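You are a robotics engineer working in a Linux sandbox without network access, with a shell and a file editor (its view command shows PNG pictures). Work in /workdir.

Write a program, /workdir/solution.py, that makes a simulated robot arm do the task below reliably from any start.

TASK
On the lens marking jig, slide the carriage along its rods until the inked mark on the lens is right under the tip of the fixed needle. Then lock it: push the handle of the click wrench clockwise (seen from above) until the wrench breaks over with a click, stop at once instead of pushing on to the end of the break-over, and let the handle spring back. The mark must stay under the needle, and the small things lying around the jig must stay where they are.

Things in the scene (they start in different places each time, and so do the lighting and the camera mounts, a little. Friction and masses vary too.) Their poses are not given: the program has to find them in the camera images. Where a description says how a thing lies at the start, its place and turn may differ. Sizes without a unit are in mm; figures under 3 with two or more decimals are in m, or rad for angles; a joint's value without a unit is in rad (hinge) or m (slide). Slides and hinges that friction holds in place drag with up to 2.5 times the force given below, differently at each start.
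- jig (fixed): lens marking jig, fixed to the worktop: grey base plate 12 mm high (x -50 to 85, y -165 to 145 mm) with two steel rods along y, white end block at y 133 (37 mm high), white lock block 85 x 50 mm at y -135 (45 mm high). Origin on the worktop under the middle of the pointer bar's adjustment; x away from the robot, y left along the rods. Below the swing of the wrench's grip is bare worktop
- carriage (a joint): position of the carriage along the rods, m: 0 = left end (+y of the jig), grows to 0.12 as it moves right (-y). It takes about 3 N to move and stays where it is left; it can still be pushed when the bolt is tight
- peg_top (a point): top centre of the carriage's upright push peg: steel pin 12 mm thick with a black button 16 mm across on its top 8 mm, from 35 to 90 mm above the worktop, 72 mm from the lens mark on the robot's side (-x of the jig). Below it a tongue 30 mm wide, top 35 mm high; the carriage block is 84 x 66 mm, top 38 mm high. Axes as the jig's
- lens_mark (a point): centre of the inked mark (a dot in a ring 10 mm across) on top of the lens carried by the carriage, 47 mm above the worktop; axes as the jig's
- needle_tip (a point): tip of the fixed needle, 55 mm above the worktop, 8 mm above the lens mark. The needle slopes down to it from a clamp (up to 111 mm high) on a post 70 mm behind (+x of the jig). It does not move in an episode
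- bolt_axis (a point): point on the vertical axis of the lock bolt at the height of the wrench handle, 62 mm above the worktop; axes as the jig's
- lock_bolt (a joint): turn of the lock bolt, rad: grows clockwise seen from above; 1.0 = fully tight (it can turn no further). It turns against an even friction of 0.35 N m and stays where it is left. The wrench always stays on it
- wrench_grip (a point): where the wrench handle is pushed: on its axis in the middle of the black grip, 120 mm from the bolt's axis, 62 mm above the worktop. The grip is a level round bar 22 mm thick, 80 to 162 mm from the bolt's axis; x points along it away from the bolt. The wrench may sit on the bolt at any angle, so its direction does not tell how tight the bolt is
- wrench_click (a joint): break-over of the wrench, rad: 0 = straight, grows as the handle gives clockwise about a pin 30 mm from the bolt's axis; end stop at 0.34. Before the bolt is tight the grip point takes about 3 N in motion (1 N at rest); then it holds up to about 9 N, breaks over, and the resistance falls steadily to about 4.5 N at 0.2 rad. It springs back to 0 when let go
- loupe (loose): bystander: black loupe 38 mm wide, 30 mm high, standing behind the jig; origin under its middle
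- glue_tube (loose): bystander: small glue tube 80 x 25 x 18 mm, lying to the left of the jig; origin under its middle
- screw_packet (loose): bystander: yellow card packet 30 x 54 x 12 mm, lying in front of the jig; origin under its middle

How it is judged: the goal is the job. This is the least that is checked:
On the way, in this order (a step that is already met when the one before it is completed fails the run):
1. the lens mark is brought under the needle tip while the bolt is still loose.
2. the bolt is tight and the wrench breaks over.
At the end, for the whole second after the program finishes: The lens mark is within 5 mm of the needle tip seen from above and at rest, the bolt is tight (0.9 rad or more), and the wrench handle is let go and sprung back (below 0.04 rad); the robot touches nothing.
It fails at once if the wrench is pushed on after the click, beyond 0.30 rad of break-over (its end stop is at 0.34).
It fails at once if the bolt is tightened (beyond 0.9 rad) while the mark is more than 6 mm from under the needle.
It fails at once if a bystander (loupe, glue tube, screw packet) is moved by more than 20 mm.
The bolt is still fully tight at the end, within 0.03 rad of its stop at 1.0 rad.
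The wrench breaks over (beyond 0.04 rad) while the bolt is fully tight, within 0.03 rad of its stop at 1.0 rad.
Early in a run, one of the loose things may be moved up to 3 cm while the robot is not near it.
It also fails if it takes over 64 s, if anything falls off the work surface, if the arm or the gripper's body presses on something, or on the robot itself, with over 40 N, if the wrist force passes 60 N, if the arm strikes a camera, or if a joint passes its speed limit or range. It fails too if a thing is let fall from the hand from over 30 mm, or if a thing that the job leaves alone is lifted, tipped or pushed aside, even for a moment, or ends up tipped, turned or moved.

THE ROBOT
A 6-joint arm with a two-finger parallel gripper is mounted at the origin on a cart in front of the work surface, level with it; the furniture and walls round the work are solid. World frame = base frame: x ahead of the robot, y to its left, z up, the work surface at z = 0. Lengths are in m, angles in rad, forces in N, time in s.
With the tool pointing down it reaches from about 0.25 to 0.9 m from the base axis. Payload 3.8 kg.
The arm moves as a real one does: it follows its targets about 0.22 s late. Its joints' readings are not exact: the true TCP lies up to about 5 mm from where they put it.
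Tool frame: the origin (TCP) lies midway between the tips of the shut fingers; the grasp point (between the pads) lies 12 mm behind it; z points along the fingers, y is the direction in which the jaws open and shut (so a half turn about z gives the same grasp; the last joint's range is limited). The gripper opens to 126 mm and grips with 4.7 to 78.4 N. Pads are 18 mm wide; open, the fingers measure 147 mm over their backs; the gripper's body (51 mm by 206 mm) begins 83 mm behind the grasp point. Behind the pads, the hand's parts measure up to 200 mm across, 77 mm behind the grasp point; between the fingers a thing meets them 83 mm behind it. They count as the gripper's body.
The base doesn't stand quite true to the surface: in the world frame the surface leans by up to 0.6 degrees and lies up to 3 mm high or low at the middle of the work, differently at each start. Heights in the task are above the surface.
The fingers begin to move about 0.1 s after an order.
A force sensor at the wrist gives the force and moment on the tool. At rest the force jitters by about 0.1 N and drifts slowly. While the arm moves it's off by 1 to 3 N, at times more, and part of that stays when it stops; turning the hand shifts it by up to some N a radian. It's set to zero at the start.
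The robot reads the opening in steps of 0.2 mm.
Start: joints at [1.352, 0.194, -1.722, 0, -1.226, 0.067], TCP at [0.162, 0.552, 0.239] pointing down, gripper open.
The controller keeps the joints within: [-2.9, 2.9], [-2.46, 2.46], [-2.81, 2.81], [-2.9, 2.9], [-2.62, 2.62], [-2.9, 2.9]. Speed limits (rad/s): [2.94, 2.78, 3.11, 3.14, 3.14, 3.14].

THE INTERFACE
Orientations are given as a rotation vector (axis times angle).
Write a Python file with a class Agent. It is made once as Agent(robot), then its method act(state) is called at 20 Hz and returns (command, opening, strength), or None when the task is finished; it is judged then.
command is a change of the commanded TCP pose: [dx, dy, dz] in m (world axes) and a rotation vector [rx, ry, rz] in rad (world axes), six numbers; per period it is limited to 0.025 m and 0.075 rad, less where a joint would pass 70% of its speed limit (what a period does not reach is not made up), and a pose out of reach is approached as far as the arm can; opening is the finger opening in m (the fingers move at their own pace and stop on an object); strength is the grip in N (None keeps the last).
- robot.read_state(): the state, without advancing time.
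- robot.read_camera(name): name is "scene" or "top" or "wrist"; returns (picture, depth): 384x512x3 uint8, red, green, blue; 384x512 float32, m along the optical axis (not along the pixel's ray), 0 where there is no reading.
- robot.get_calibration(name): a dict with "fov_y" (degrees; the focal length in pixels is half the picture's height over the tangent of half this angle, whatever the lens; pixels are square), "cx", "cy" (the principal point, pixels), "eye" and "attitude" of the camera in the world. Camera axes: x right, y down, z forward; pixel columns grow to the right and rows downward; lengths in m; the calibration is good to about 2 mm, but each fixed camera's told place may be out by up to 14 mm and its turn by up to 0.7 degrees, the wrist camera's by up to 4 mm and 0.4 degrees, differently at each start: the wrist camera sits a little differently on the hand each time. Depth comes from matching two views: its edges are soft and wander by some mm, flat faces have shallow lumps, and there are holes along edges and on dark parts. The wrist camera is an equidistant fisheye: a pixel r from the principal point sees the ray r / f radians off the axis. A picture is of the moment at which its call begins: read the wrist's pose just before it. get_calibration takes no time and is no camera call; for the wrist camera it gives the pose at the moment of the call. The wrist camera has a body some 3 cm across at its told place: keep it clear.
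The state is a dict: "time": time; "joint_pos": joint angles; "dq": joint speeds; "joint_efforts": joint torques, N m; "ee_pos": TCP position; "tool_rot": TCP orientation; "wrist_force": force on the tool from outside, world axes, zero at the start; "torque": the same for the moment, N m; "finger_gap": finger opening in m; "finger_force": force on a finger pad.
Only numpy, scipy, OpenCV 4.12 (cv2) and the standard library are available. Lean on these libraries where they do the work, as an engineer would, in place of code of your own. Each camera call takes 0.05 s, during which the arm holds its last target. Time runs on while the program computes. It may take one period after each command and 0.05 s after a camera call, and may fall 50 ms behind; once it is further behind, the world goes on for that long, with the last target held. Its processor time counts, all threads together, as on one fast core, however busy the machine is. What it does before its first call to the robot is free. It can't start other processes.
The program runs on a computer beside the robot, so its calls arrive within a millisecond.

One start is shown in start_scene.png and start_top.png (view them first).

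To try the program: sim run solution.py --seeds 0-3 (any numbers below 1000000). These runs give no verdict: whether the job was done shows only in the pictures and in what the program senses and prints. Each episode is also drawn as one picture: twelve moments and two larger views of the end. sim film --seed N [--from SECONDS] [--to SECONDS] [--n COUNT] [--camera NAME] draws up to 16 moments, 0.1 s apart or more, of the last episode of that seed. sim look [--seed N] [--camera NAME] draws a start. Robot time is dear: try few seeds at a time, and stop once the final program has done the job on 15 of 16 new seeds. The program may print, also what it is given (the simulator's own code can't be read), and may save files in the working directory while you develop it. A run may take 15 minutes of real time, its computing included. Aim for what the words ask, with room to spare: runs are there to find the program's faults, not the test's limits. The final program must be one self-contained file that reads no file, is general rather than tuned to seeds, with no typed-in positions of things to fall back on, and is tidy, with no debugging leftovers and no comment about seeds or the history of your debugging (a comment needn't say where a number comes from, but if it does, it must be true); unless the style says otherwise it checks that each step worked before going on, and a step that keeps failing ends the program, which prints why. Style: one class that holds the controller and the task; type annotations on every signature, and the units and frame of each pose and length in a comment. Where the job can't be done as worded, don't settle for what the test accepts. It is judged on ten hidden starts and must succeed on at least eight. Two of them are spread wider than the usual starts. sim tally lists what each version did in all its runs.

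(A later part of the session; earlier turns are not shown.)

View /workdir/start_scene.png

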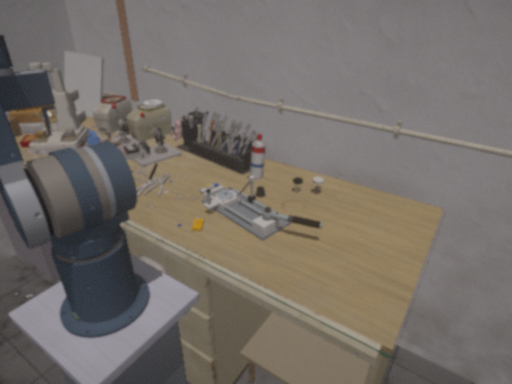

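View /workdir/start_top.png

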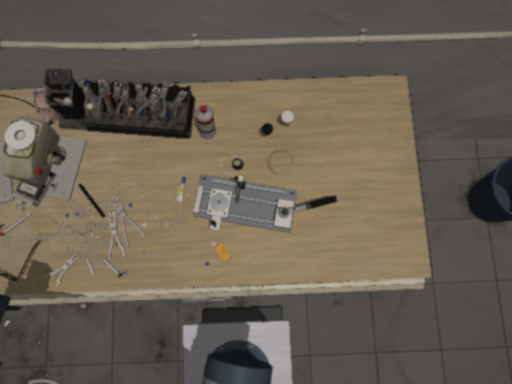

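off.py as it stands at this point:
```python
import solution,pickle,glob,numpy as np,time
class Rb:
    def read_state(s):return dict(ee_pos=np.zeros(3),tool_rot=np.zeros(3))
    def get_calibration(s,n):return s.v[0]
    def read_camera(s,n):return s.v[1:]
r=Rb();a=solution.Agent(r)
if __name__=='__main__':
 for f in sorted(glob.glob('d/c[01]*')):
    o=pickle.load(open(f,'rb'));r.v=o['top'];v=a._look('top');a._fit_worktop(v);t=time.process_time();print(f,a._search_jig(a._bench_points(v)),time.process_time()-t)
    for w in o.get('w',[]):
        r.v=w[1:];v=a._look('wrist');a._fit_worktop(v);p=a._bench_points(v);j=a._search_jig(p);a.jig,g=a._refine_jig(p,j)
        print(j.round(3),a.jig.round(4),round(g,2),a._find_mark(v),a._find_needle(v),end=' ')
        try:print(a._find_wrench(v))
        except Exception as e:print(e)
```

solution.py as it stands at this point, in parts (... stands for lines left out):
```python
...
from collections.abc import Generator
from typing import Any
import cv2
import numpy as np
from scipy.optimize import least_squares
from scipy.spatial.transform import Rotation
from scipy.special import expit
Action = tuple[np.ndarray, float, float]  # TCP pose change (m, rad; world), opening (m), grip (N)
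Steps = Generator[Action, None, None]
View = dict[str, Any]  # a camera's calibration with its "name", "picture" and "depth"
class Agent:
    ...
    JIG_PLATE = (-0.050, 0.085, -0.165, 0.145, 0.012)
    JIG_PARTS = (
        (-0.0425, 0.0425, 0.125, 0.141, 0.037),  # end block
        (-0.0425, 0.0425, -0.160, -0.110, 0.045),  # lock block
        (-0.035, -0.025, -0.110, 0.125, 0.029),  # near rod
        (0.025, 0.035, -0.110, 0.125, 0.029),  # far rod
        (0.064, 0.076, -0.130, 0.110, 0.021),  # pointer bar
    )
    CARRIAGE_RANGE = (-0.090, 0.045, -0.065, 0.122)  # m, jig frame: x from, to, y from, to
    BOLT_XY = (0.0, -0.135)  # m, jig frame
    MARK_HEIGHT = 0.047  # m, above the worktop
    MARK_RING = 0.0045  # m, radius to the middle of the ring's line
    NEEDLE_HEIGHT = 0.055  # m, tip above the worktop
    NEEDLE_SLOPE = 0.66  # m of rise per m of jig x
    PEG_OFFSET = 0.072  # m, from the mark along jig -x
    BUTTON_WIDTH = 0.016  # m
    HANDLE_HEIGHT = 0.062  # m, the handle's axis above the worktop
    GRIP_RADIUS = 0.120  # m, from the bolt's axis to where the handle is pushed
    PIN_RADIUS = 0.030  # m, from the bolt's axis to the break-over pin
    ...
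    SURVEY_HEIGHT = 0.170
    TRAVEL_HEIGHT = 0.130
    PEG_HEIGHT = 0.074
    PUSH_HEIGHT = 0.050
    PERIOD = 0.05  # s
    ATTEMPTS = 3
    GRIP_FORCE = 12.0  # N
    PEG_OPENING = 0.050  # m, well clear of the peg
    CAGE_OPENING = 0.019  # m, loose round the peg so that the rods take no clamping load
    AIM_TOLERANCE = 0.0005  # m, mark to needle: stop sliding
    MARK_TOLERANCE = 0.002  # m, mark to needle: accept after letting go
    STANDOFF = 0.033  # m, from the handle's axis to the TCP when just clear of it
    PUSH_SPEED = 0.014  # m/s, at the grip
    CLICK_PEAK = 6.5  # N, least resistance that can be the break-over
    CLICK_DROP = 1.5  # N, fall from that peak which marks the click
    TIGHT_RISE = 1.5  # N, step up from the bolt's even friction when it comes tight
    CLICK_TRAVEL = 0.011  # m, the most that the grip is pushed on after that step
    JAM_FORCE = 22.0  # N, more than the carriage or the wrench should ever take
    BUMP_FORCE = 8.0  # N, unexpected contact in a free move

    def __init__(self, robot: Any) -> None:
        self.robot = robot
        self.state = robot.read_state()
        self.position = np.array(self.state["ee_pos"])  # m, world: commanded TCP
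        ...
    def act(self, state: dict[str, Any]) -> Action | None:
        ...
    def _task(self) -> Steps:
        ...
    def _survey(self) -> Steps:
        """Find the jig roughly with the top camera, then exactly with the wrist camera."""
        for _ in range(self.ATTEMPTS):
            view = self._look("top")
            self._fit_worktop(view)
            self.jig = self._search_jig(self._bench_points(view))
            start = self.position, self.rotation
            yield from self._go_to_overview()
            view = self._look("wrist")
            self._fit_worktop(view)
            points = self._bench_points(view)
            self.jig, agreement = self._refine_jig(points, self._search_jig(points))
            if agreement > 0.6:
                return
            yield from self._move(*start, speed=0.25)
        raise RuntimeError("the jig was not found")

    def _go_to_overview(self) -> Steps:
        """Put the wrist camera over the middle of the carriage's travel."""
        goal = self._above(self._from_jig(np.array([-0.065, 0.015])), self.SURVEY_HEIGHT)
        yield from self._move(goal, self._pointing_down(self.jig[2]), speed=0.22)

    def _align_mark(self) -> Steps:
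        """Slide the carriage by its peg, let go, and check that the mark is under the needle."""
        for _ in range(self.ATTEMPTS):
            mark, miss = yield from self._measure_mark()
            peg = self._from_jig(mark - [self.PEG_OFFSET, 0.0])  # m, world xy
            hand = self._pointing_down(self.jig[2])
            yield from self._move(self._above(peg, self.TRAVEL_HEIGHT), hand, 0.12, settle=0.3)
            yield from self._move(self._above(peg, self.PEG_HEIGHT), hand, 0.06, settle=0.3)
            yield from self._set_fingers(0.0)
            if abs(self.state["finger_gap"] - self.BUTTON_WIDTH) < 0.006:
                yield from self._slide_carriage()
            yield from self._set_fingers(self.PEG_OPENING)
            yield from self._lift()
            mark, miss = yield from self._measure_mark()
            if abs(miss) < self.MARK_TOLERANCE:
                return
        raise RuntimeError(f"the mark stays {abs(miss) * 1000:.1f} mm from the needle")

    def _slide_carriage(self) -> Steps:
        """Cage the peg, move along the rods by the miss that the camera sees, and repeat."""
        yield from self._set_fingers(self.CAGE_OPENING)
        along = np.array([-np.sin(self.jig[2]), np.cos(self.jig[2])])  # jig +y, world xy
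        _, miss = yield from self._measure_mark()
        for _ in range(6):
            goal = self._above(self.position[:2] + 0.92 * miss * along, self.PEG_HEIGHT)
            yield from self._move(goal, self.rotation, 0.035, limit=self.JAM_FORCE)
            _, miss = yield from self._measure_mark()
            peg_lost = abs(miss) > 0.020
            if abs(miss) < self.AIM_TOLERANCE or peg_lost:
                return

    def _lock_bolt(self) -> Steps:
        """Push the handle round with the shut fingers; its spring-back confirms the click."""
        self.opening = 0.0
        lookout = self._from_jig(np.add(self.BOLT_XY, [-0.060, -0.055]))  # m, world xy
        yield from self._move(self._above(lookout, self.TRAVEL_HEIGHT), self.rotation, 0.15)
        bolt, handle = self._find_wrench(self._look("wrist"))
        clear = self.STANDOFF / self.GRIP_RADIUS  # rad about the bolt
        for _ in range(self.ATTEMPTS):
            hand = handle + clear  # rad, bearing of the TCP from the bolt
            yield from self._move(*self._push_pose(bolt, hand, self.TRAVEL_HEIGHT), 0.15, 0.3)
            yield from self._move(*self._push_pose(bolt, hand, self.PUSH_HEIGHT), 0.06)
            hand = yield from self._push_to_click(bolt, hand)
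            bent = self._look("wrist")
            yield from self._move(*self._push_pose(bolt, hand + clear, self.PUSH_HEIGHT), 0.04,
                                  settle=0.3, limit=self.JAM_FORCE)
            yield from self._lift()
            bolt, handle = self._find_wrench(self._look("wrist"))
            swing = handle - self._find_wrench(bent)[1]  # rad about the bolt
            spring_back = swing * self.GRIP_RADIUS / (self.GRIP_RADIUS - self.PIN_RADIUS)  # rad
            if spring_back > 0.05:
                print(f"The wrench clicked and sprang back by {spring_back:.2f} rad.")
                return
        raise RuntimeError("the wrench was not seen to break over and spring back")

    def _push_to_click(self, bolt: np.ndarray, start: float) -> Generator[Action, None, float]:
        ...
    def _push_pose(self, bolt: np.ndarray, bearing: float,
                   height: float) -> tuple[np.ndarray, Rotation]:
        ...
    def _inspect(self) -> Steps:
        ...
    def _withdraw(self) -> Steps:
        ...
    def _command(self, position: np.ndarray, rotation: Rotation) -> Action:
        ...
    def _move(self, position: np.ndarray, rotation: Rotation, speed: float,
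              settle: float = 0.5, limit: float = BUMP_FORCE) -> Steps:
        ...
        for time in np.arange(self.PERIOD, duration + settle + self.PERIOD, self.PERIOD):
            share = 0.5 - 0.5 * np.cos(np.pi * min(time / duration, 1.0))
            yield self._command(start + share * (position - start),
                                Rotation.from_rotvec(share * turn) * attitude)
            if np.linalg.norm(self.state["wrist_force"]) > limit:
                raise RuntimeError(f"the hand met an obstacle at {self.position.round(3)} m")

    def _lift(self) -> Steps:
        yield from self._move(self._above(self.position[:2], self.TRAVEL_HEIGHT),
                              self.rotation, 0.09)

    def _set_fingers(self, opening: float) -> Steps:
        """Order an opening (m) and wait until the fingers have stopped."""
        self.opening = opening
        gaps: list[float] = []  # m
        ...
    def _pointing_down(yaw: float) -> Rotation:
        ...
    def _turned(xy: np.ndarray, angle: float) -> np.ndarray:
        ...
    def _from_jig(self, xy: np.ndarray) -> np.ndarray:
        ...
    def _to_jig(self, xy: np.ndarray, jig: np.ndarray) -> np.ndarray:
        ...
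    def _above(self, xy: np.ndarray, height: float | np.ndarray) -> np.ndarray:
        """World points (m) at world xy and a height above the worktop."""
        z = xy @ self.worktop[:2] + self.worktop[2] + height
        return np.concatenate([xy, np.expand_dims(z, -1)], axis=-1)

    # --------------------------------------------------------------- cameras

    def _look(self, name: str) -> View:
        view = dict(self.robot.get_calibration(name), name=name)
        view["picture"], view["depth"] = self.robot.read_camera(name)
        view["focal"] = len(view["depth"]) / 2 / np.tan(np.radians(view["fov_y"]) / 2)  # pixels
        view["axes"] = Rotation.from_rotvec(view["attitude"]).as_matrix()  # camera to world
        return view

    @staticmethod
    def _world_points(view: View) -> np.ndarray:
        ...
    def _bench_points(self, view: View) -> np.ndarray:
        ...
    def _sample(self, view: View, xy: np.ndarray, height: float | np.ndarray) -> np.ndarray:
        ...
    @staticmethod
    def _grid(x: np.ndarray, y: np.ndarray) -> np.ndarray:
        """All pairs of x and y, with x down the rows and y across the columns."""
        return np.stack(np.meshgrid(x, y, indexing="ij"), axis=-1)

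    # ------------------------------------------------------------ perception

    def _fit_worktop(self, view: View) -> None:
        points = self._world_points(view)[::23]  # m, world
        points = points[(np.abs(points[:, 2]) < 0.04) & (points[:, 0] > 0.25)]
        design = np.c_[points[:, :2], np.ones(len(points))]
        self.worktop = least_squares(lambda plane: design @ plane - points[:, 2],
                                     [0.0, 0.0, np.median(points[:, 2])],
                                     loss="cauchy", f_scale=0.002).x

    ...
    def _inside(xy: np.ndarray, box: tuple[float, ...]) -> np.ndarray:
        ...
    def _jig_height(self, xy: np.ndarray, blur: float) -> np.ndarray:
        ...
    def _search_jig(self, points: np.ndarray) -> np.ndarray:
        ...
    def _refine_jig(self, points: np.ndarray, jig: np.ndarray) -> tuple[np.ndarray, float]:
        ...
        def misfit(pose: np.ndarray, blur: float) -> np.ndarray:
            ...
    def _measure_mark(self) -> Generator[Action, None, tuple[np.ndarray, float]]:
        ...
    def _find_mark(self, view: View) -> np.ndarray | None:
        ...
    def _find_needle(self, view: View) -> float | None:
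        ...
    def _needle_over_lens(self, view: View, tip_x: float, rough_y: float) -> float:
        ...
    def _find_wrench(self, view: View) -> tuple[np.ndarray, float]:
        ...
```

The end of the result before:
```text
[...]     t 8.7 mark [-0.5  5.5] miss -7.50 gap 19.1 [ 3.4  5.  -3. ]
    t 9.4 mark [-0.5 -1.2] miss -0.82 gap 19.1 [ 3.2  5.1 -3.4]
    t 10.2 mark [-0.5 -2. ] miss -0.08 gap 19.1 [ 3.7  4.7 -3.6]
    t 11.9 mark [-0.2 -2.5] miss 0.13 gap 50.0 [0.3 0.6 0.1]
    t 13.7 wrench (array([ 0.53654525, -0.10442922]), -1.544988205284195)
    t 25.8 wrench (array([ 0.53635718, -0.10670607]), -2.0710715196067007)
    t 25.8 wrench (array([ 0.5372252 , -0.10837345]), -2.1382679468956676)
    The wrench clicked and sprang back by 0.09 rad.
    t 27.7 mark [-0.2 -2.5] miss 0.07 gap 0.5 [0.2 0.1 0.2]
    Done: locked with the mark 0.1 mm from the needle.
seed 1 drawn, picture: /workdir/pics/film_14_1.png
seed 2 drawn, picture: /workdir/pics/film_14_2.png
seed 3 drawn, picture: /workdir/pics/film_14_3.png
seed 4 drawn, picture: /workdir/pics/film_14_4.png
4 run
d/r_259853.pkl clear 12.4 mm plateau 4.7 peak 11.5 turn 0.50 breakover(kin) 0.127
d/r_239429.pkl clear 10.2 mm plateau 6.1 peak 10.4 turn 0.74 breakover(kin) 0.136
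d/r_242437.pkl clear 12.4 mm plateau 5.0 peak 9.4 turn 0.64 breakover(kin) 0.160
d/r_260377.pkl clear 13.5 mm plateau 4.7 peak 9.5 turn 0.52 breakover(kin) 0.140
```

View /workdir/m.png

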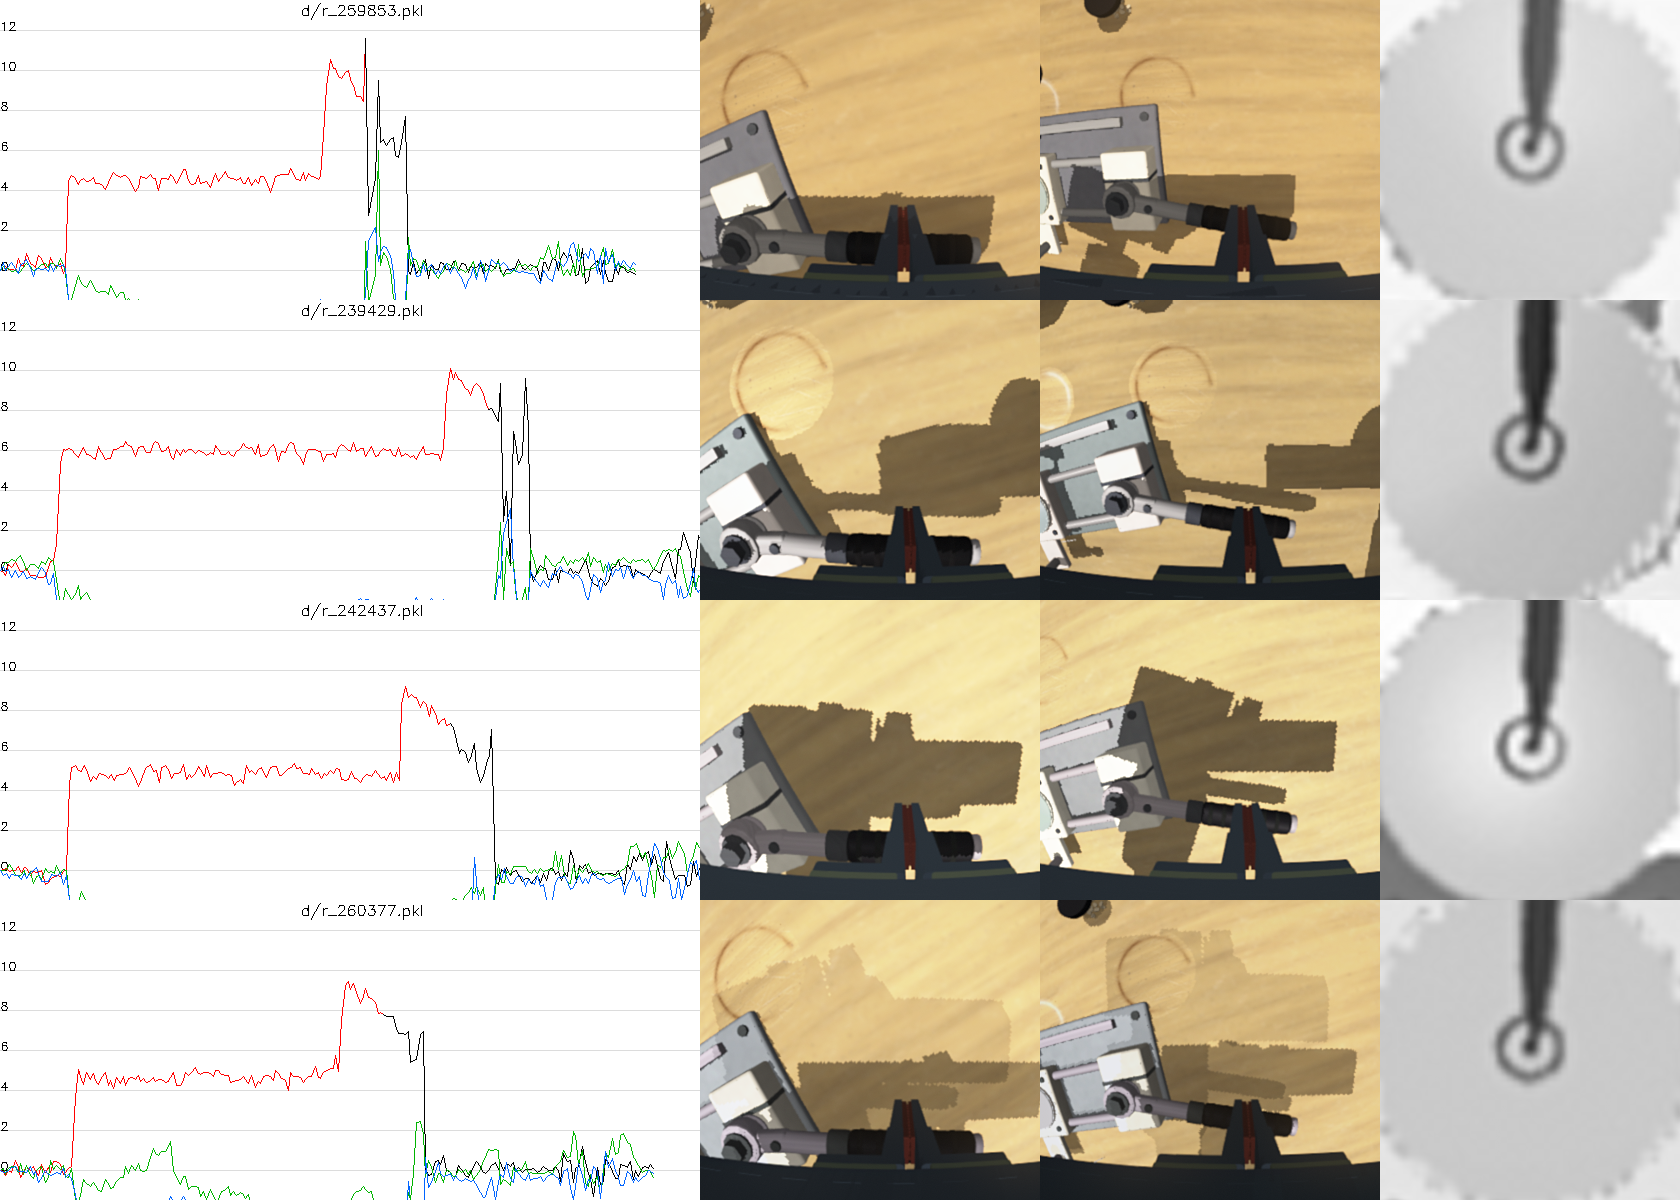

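```bash
cd /workdir; python3 - <<'E'
s=open('solution.py').read()
def rep(a,b):
    global s
    assert s.count(a)==1,a
    s=s.replace(a,b)
rep("if spring_back > 0.05:","if spring_back > self.SPRING_BACK:")
rep("    JAM_FORCE =","    SPRING_BACK = 0.04  # rad about the pin, least return of the handle that confirms a click\n    JAM_FORCE =")
rep("            goal = self._above(self.position[:2] + 0.92 * miss * along, self.PEG_HEIGHT)\n","            stroke = 0.92 * miss  # m, a little short so that the peg is always pushed one way\n            goal = self._above(self.position[:2] + stroke * along, self.PEG_HEIGHT)  # m, world\n")
rep("            mark, miss = yield from self._measure_mark()\n            peg","            mark, _ = yield from self._measure_mark()\n            peg")
rep("            mark, miss = yield from self._measure_mark()\n","            _, miss = yield from self._measure_mark()\n")
rep("start = self.position, self.rotation\n","start = self.position, self.rotation  # m, world: clear of the top camera's view\n")
rep("    def _lift(self) -> Steps:\n",'    def _lift(self) -> Steps:\n        """Rise straight up to the travel height."""\n')
rep("    def _fit_worktop(self, view: View) -> None:\n",'    def _fit_worktop(self, view: View) -> None:\n        """Fit the worktop\'s plane (m, world) as this view\'s camera sees it."""\n')
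rep("    def _look(self, name: str) -> View:\n",'    def _look(self, name: str) -> View:\n        """Take a picture and depth (m), with the camera\'s pose (m, world) at that moment."""\n')
rep("        goal = self._above(self._from_jig(np.array([-0.065, 0.015])), self.SURVEY_HEIGHT)\n","        spot = np.array([-0.065, 0.015])  # m, jig xy of the TCP\n        goal = self._above(self._from_jig(spot), self.SURVEY_HEIGHT)  # m, world\n")
open('solution.py','w').write(s)
E
cat solution.py dbg_tail.py > dbg.py; sim run dbg.py --seeds 100-107 | grep -v -e ' wrench (' -e drawn; python3 plot.py 8
```

View /workdir/m.png

```text
seed 100: ran (28.42 s, 0.42 s of it while the program computed)
  peaks (forces smoothed over 0.04 s; joint_speed as a share of its limit): {'wrist_N': 13.13, 'joint_speed': 0.29}
  printed:
    id 229616 top [ 0.513 -0.077  0.   ] jig [ 0.5146 -0.0584  0.0095] 0.78
    t 3.8 mark [-0.5 41.3] miss -38.24 gap 50.0 [-0.5  0.4  0.3]
    t 7.1 mark [-0.5 43. ] miss -38.84 gap 19.1 [-0.4  0.2  0.3]
    t 8.7 mark [-0.5  8.8] miss -5.36 gap 19.1 [-0.9  2.9 -2.4]
    t 9.4 mark [-0.5  3.5] miss -0.12 gap 19.1 [-1.   2.6  3. ]
    t 11.2 mark [-0.2  3. ] miss -0.13 gap 50.0 [-0.4  0.5  0.4]
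    The wrench clicked and sprang back by 0.12 rad.
    t 27.1 mark [-0.2  2.8] miss -0.24 gap 0.5 [0.1 0.4 0.2]
    Done: locked with the mark 0.2 mm from the needle.
seed 101: ran (29.33 s, 0.38 s of it while the program computed)
  peaks (forces smoothed over 0.04 s; joint_speed as a share of its limit): {'wrist_N': 12.04, 'joint_speed': 0.26}
  printed:
    id 215750 top [ 0.553 -0.012 -0.367] jig [ 0.5471 -0.0044 -0.348 ] 0.79
    t 3.6 mark [-0.5 71.5] miss -61.10 gap 50.0 [ 0.2 -0.3  0.2]
    t 7.0 mark [-0.5 72.5] miss -60.39 gap 19.1 [0.3 0.1 0.3]
    t 9.1 mark [-0.7 19.8] miss -8.84 gap 19.1 [2.1 5.4 2.3]
    t 9.9 mark [-0.7 11.5] miss -0.62 gap 19.1 [2.  5.3 2. ]
    t 10.7 mark [-0.7 11. ] miss -0.15 gap 19.1 [2.3 5.1 1.7]
    t 12.4 mark [-0.7 10.5] miss -0.11 gap 50.0 [ 0.4 -0.1 -0.1]
    The wrench clicked and sprang back by 0.09 rad.
    t 28.0 mark [-0.5 10.3] miss -0.01 gap 0.5 [ 0.2 -0.8 -0.4]
    Done: locked with the mark 0.0 mm from the needle.
seed 102: ran (28.41 s, 0.41 s of it while the program computed)
  peaks (forces smoothed over 0.04 s; joint_speed as a share of its limit): {'wrist_N': 10.44, 'joint_speed': 0.28}
  printed:
    id 261461 top [ 0.503 -0.052 -0.471] jig [ 0.4855 -0.0636 -0.4684] 0.78
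    t 3.6 mark [-0.2 54.3] miss -54.96 gap 50.0 [0.1 0.3 0.1]
    t 6.8 mark [-0.5 56.3] miss -55.09 gap 19.1 [0.  0.2 0.3]
    t 8.8 mark [-0.7  7.3] miss -7.23 gap 19.1 [-1.1  4.7 -1.4]
    t 9.6 mark [-0.7  0.3] miss -0.32 gap 19.1 [-1.3  4.9 -1.7]
    t 11.3 mark [-0.5 -0.2] miss -0.32 gap 50.0 [0.3 0.3 0.3]
    The wrench clicked and sprang back by 0.15 rad.
    t 27.1 mark [-0.2 -0.5] miss -0.41 gap 0.5 [-0.1  0.4 -0.2]
    Done: locked with the mark 0.4 mm from the needle.
seed 103: ran (30.54 s, 0.39 s of it while the program computed)
  peaks (forces smoothed over 0.04 s; joint_speed as a share of its limit): {'wrist_N': 11.51, 'joint_speed': 0.32}
  printed:
    id 230252 top [ 0.558 -0.032 -0.209] jig [ 0.5547 -0.0573 -0.1935] 0.77
    t 3.7 mark [-0.2 46. ] miss -55.24 gap 50.0 [-0.5 -0.2 -0.3]
    t 6.8 mark [-0.2 45.5] miss -53.50 gap 19.1 [-0.3 -0.4 -0.1]
    t 8.8 mark [-0.2 -0.2] miss -8.91 gap 19.1 [1.8 5.9 3.1]
    t 9.6 mark [-0.2 -8.5] miss -0.72 gap 19.1 [2.8 5.8 1.6]
    t 10.3 mark [-0.2 -9.2] miss 0.02 gap 19.1 [2.9 6.  1.5]
    t 12.1 mark [-0.2 -9.7] miss 0.07 gap 50.0 [-0.2 -0.6 -0.3]
    The wrench clicked and sprang back by 0.10 rad.
    t 29.2 mark [-0.2 -9.7] miss -0.04 gap 0.5 [-0.2 -0.2 -0.2]
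    Done: locked with the mark 0.0 mm from the needle.
seed 104: ran (29.51 s, 0.41 s of it while the program computed)
  peaks (forces smoothed over 0.04 s; joint_speed as a share of its limit): {'wrist_N': 11.49, 'joint_speed': 0.31}
  printed:
    id 232345 top [ 0.493  0.108 -0.419] jig [ 0.5052  0.1019 -0.3999] 0.79
    t 3.1 mark [-0.5 68. ] miss -61.42 gap 50.0 [-0.3  0.1  0.1]
    t 6.5 mark [-1.  70.3] miss -62.57 gap 19.1 [-0.2  0.1 -0.2]
    t 8.7 mark [-1.  14.3] miss -7.46 gap 19.1 [-1.8  5.3 -2. ]
    t 9.4 mark [-1.   7.5] miss -0.75 gap 19.1 [-1.4  5.  -2.5]
    t 10.2 mark [-1.   6.5] miss 0.29 gap 19.1 [-0.9  4.8 -2.6]
    t 11.9 mark [-0.7  6.3] miss 0.06 gap 50.0 [-0.4  0.5 -0.2]
    The wrench clicked and sprang back by 0.13 rad.
    t 28.2 mark [-0.2  6. ] miss 0.09 gap 0.5 [-0.2 -0.4  0.2]
    Done: locked with the mark 0.1 mm from the needle.
seed 105: ran (29.28 s, 0.38 s of it while the program computed)
  peaks (forces smoothed over 0.04 s; joint_speed as a share of its limit): {'wrist_N': 10.96, 'joint_speed': 0.26}
  printed:
    id 249673 top [0.523 0.048 0.   ] jig [0.5056 0.0259 0.0273] 0.78
    t 3.4 mark [ 0.3 67.3] miss -73.59 gap 50.0 [ 0.2 -0.3  0.3]
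    t 6.5 mark [ 0.  64.8] miss -69.86 gap 19.1 [ 0.1 -0.3 -0.3]
    t 8.9 mark [-0.5  2.8] miss -8.79 gap 19.1 [1.  5.2 3.4]
    t 9.7 mark [-0.7 -5.2] miss -0.93 gap 19.1 [0.6 5.4 4. ]
    t 10.4 mark [-0.7 -6.2] miss 0.06 gap 19.1 [0.3 5.1 3.8]
    t 12.2 mark [-0.5 -6.5] miss -0.14 gap 50.0 [ 0.8  0.1 -0.5]
    The wrench clicked and sprang back by 0.11 rad.
    t 27.9 mark [-0.2 -6.7] miss 0.04 gap 0.5 [ 0.3 -0.4 -0.1]
    Done: locked with the mark 0.0 mm from the needle.
seed 106: ran (30.63 s, 0.38 s of it while the program computed)
  peaks (forces smoothed over 0.04 s; joint_speed as a share of its limit): {'wrist_N': 10.43, 'joint_speed': 0.28}
  printed:
    id 209094 top [ 0.518 -0.067 -0.419] jig [ 0.5162 -0.0603 -0.4257] 0.78
    t 3.7 mark [-0.5 40.8] miss -50.61 gap 50.0 [ 0.3 -0.5  0. ]
    t 6.8 mark [-0.7 42. ] miss -50.71 gap 19.1 [ 0.3 -0.1  0.2]
    t 8.7 mark [-0.7 -1.7] miss -7.51 gap 19.1 [3.8 5.  3.5]
    t 9.5 mark [-0.7 -8.7] miss -0.54 gap 19.1 [4.1 4.6 3.4]
    t 10.2 mark [-0.7 -9.2] miss -0.08 gap 19.1 [4.2 4.7 3.1]
    t 12.0 mark [-0.5 -9.5] miss 0.11 gap 50.0 [ 0.4 -0.3  0. ]
    The wrench clicked and sprang back by 0.11 rad.
    t 29.3 mark [-0.2 -9.2] miss -0.10 gap 0.5 [ 0.7 -0.2  0.2]
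    Done: locked with the mark 0.1 mm from the needle.
seed 107: ran (30.37 s, 0.38 s of it while the program computed)
  peaks (forces smoothed over 0.04 s; joint_speed as a share of its limit): {'wrist_N': 11.08, 'joint_speed': 0.31}
  printed:
    id 231233 top [ 0.498  0.003 -0.052] jig [ 0.4937  0.0142 -0.0257] 0.78
    t 3.4 mark [-0.5 62.5] miss -73.02 gap 50.0 [ 0.2  0.3 -0. ]
    t 6.8 mark [-0.7 62.5] miss -71.92 gap 19.1 [0.1 0.  0. ]
    t 9.2 mark [-1.  -1.5] miss -8.69 gap 19.1 [-1.9  4.  -2.5]
    t 10.0 mark [-1.2 -9.7] miss -0.45 gap 19.1 [-0.5  4.1 -3.4]
    t 11.8 mark [-0.7 -9.7] miss -0.64 gap 50.0 [0.2 0.3 0.1]
    The wrench clicked and sprang back by 0.12 rad.
    t 29.0 mark [ -0.2 -10. ] miss -0.59 gap 0.5 [ 0.3  0.3 -0. ]
    Done: locked with the mark 0.6 mm from the needle.
8 run
d/r_261461.pkl clear 14.6 mm plateau 5.0 peak 8.9 turn 0.49 breakover(kin) 0.156
d/r_229616.pkl clear 10.5 mm plateau 7.2 peak 10.5 turn 0.52 breakover(kin) 0.147
d/r_215750.pkl clear 10.9 mm plateau 7.7 peak 10.9 turn 0.50 breakover(kin) 0.130
d/r_230252.pkl clear 9.3 mm plateau 4.4 peak 10.7 turn 0.71 breakover(kin) 0.118
d/r_232345.pkl clear 11.7 mm plateau 5.8 peak 8.8 turn 0.54 breakover(kin) 0.166
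d/r_249673.pkl clear 13.1 mm plateau 4.8 peak 8.9 turn 0.51 breakover(kin) 0.150
d/r_231233.pkl clear 13.2 mm plateau 4.2 peak 9.3 turn 0.65 breakover(kin) 0.144
d/r_209094.pkl clear 13.0 mm plateau 4.4 peak 9.6 turn 0.69 breakover(kin) 0.154
```

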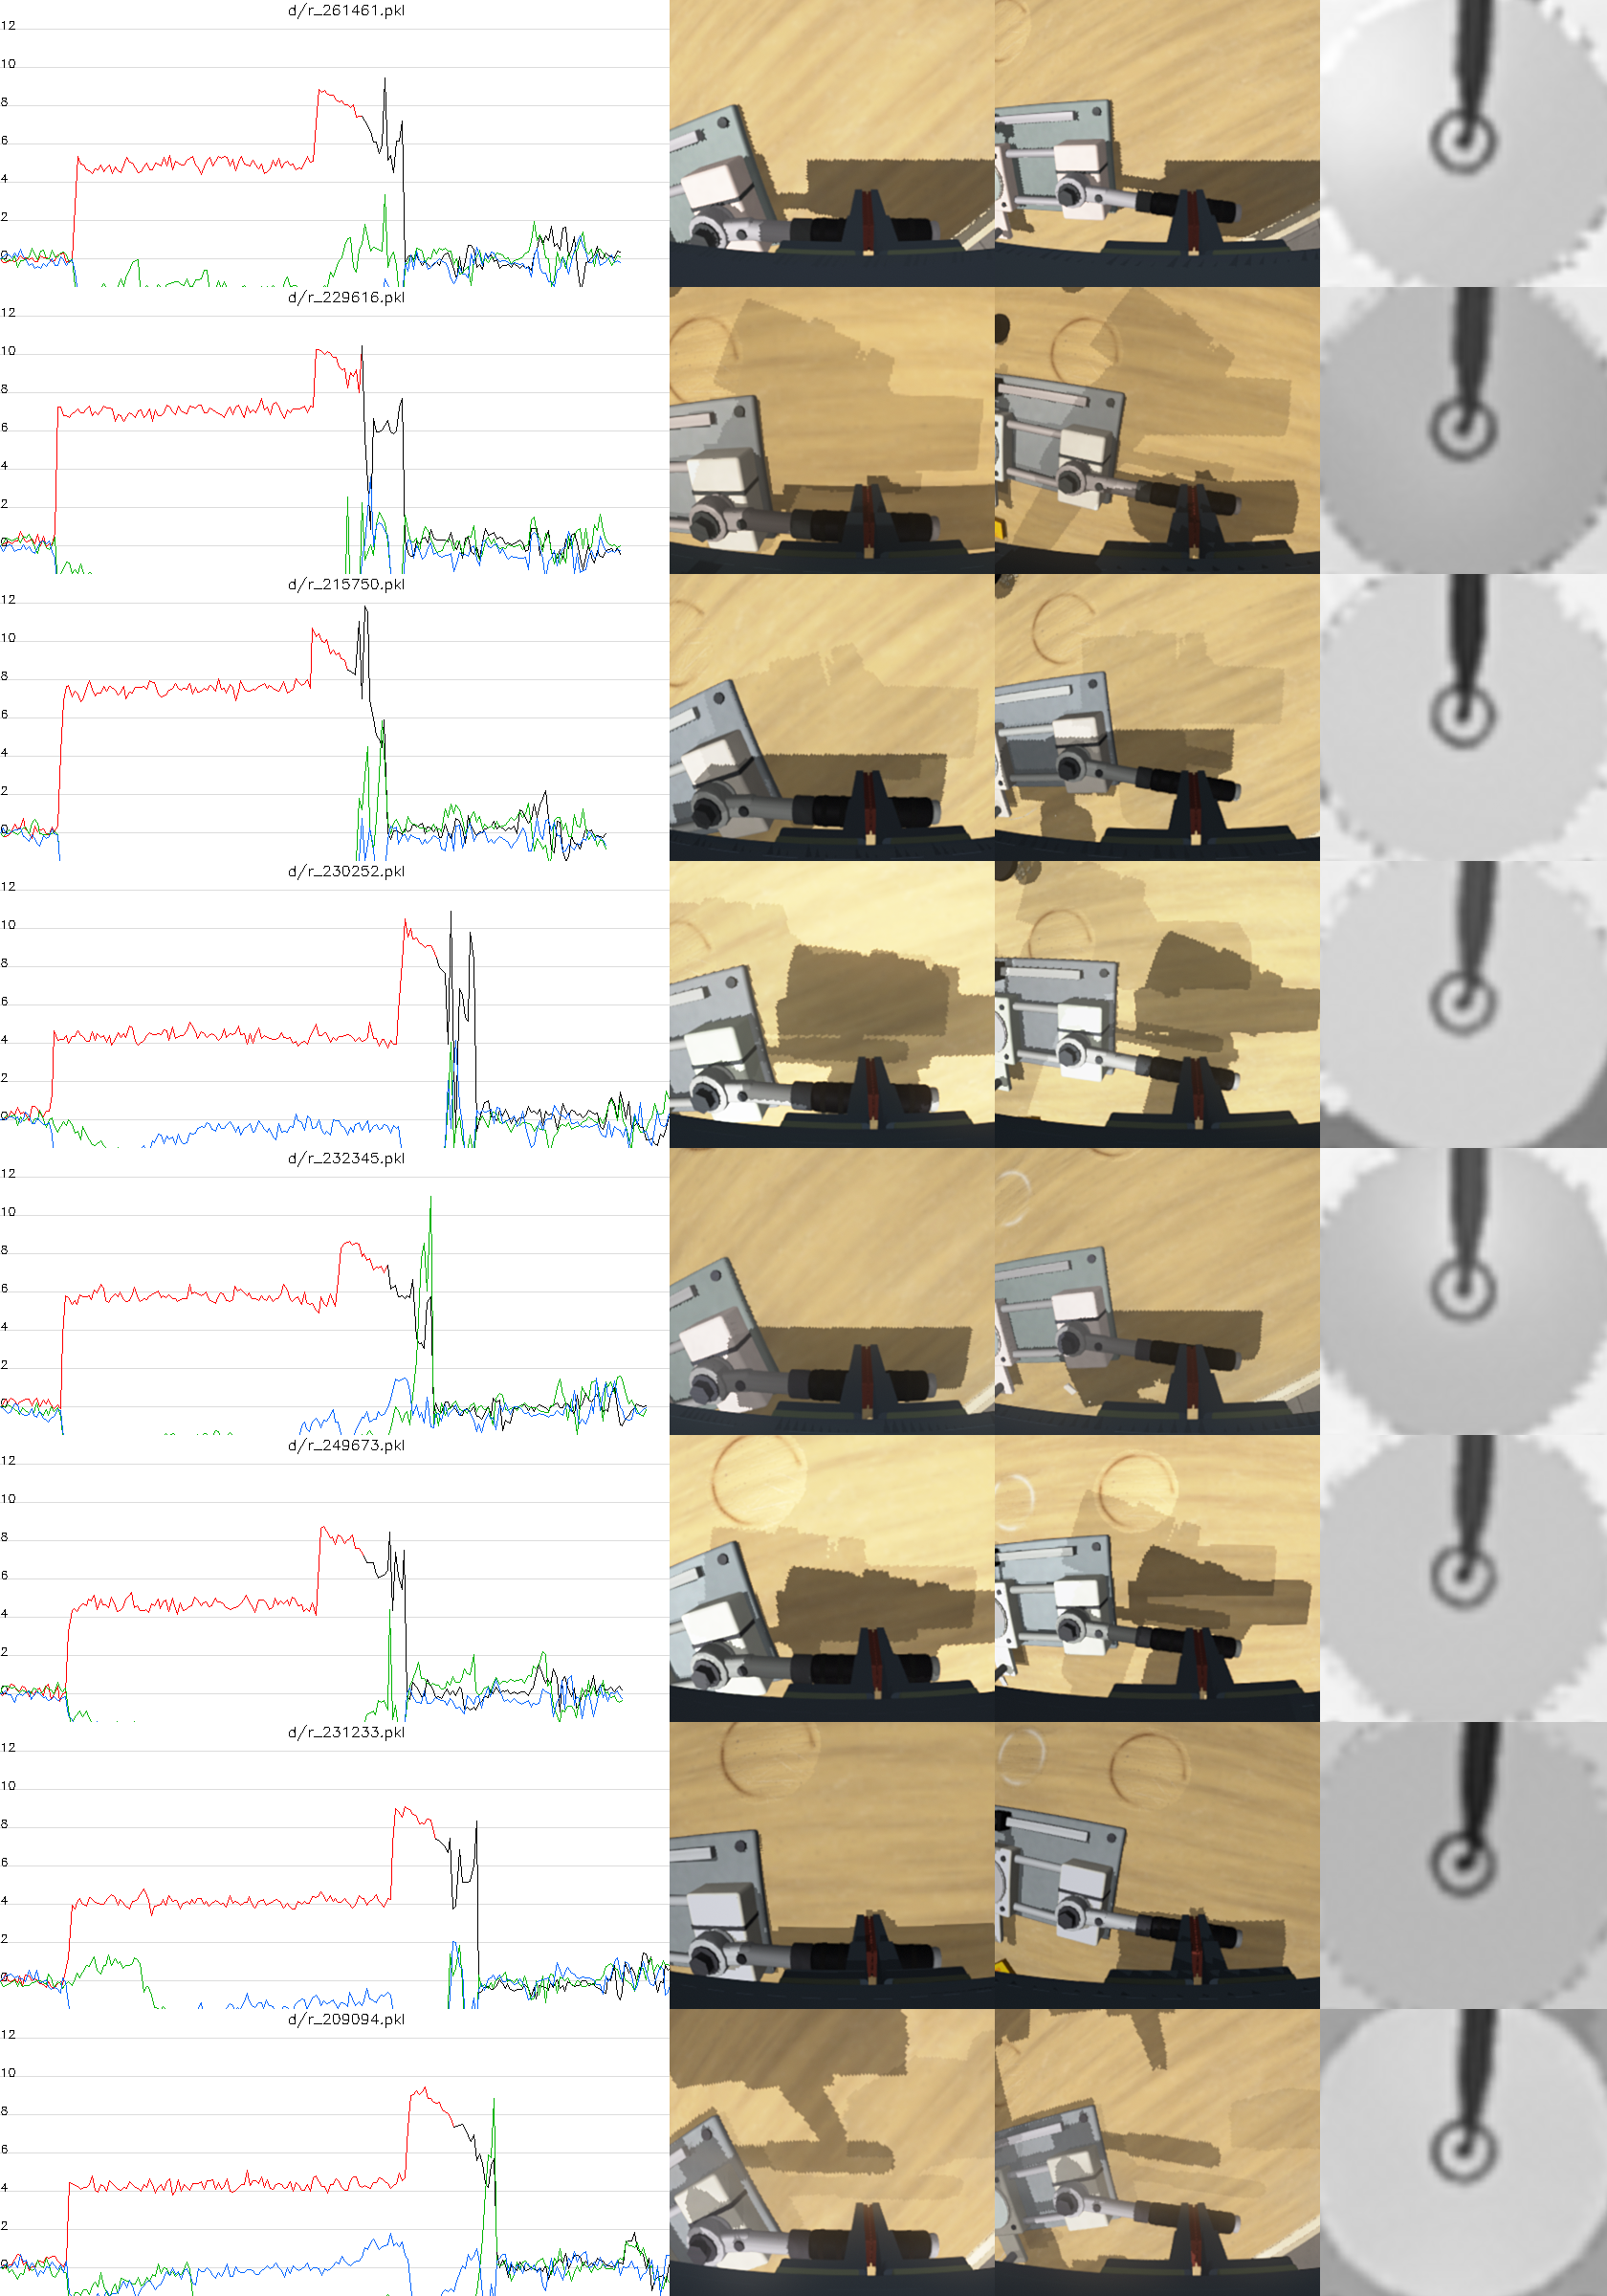

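```bash
cd /workdir; cat > marg.py <<'E'
import pickle,glob,os,numpy as np,cv2
from off import a
rec=[];mt=cv2.matchTemplate
def spy(*x,**k):
    r=mt(*x,**k);rec.append(r/(k['mask'].sum() if x[2]==cv2.TM_SQDIFF else 1));return r
cv2.matchTemplate=spy;ims=[]
def two(E,rad):
    i=np.unravel_index(np.nanargmin(E),E.shape);b=E[i];E=E.copy();E[max(0,i[0]-rad):i[0]+rad,max(0,i[1]-rad):i[1]+rad]=9;return np.array([b,np.nanmin(E)])
for f in sorted(glob.glob('d/r_*'),key=os.path.getmtime)[-8:]:
    o=pickle.load(open(f,'rb'));V=o['views'];out=[]
    for v in V[:2]:
        a._fit_worktop(v[1]);rec.clear();a._search_jig(a._bench_points(v[1]));out.append((two(np.min(rec,0),10)**.5*1e3).round(1))
    _,_,a.jig,a.worktop=V[-1];sc=[]
    for v in V[2:-4]+V[-1:]:
        rec.clear();a._find_mark(v[1]);sc.append(-two(-rec[0],12))
    sc=np.array(sc);w=[a._find_wrench(V[k][1])[1] for k in(-4,-2)]
    q=np.array([l[0]['joint_pos'] for l in o['log']])
    print(f,*out,'mark min %.2f rival %.2f'%(sc[:,0].min(),sc[:,1].max()),'turn %.3f'%(w[0]-w[1]),abs(q).max(0).round(1))
    g=[cv2.cvtColor(V[k][1]['picture'],7)[:290] for k in(2,-1)];ims.append(np.dstack([g[0],g[0],g[1]]))
ims.append(ims[0]*0);cv2.imwrite('m.png',np.vstack([np.hstack(ims[i:i+3]) for i in(0,3,6)]))
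E
python3 marg.py
```

View /workdir/m.png

```text
d/r_261461.pkl [ 8.1 11.6] [ 9.4 12. ] mark min 0.75 rival 0.51 turn 0.480 [1.4 0.3 2.2 0.  1.2 0.6]
d/r_229616.pkl [ 8.9 11.8] [ 9.6 13.2] mark min 0.53 rival 0.45 turn 0.519 [1.4 0.6 2.2 0.  1.2 1. ]
d/r_215750.pkl [ 9.1 12. ] [ 8.7 12.3] mark min 0.80 rival 0.47 turn 0.504 [1.4 0.4 2.1 0.  1.2 0.6]
d/r_230252.pkl [ 7.7 12.2] [ 9.9 11.9] mark min 0.81 rival 0.48 turn 0.687 [1.4 0.6 2.1 0.  1.2 0.9]
d/r_232345.pkl [ 7.9 11.5] [ 9.5 12.2] mark min 0.80 rival 0.63 turn 0.534 [1.4 0.3 2.3 0.  1.2 0.9]
d/r_249673.pkl [ 7.8 11.1] [ 9.5 11. ] mark min 0.83 rival 0.49 turn 0.487 [1.4 0.5 2.2 0.  1.2 0.8]
d/r_231233.pkl [ 8.7 11.4] [ 9.8 11.3] mark min 0.79 rival 0.58 turn 0.647 [1.4 0.5 2.2 0.  1.2 1.1]
d/r_209094.pkl [ 8.9 11.4] [ 9.5 12.1] mark min 0.81 rival 0.55 turn 0.695 [1.4 0.4 2.2 0.  1.2 0.5]
```

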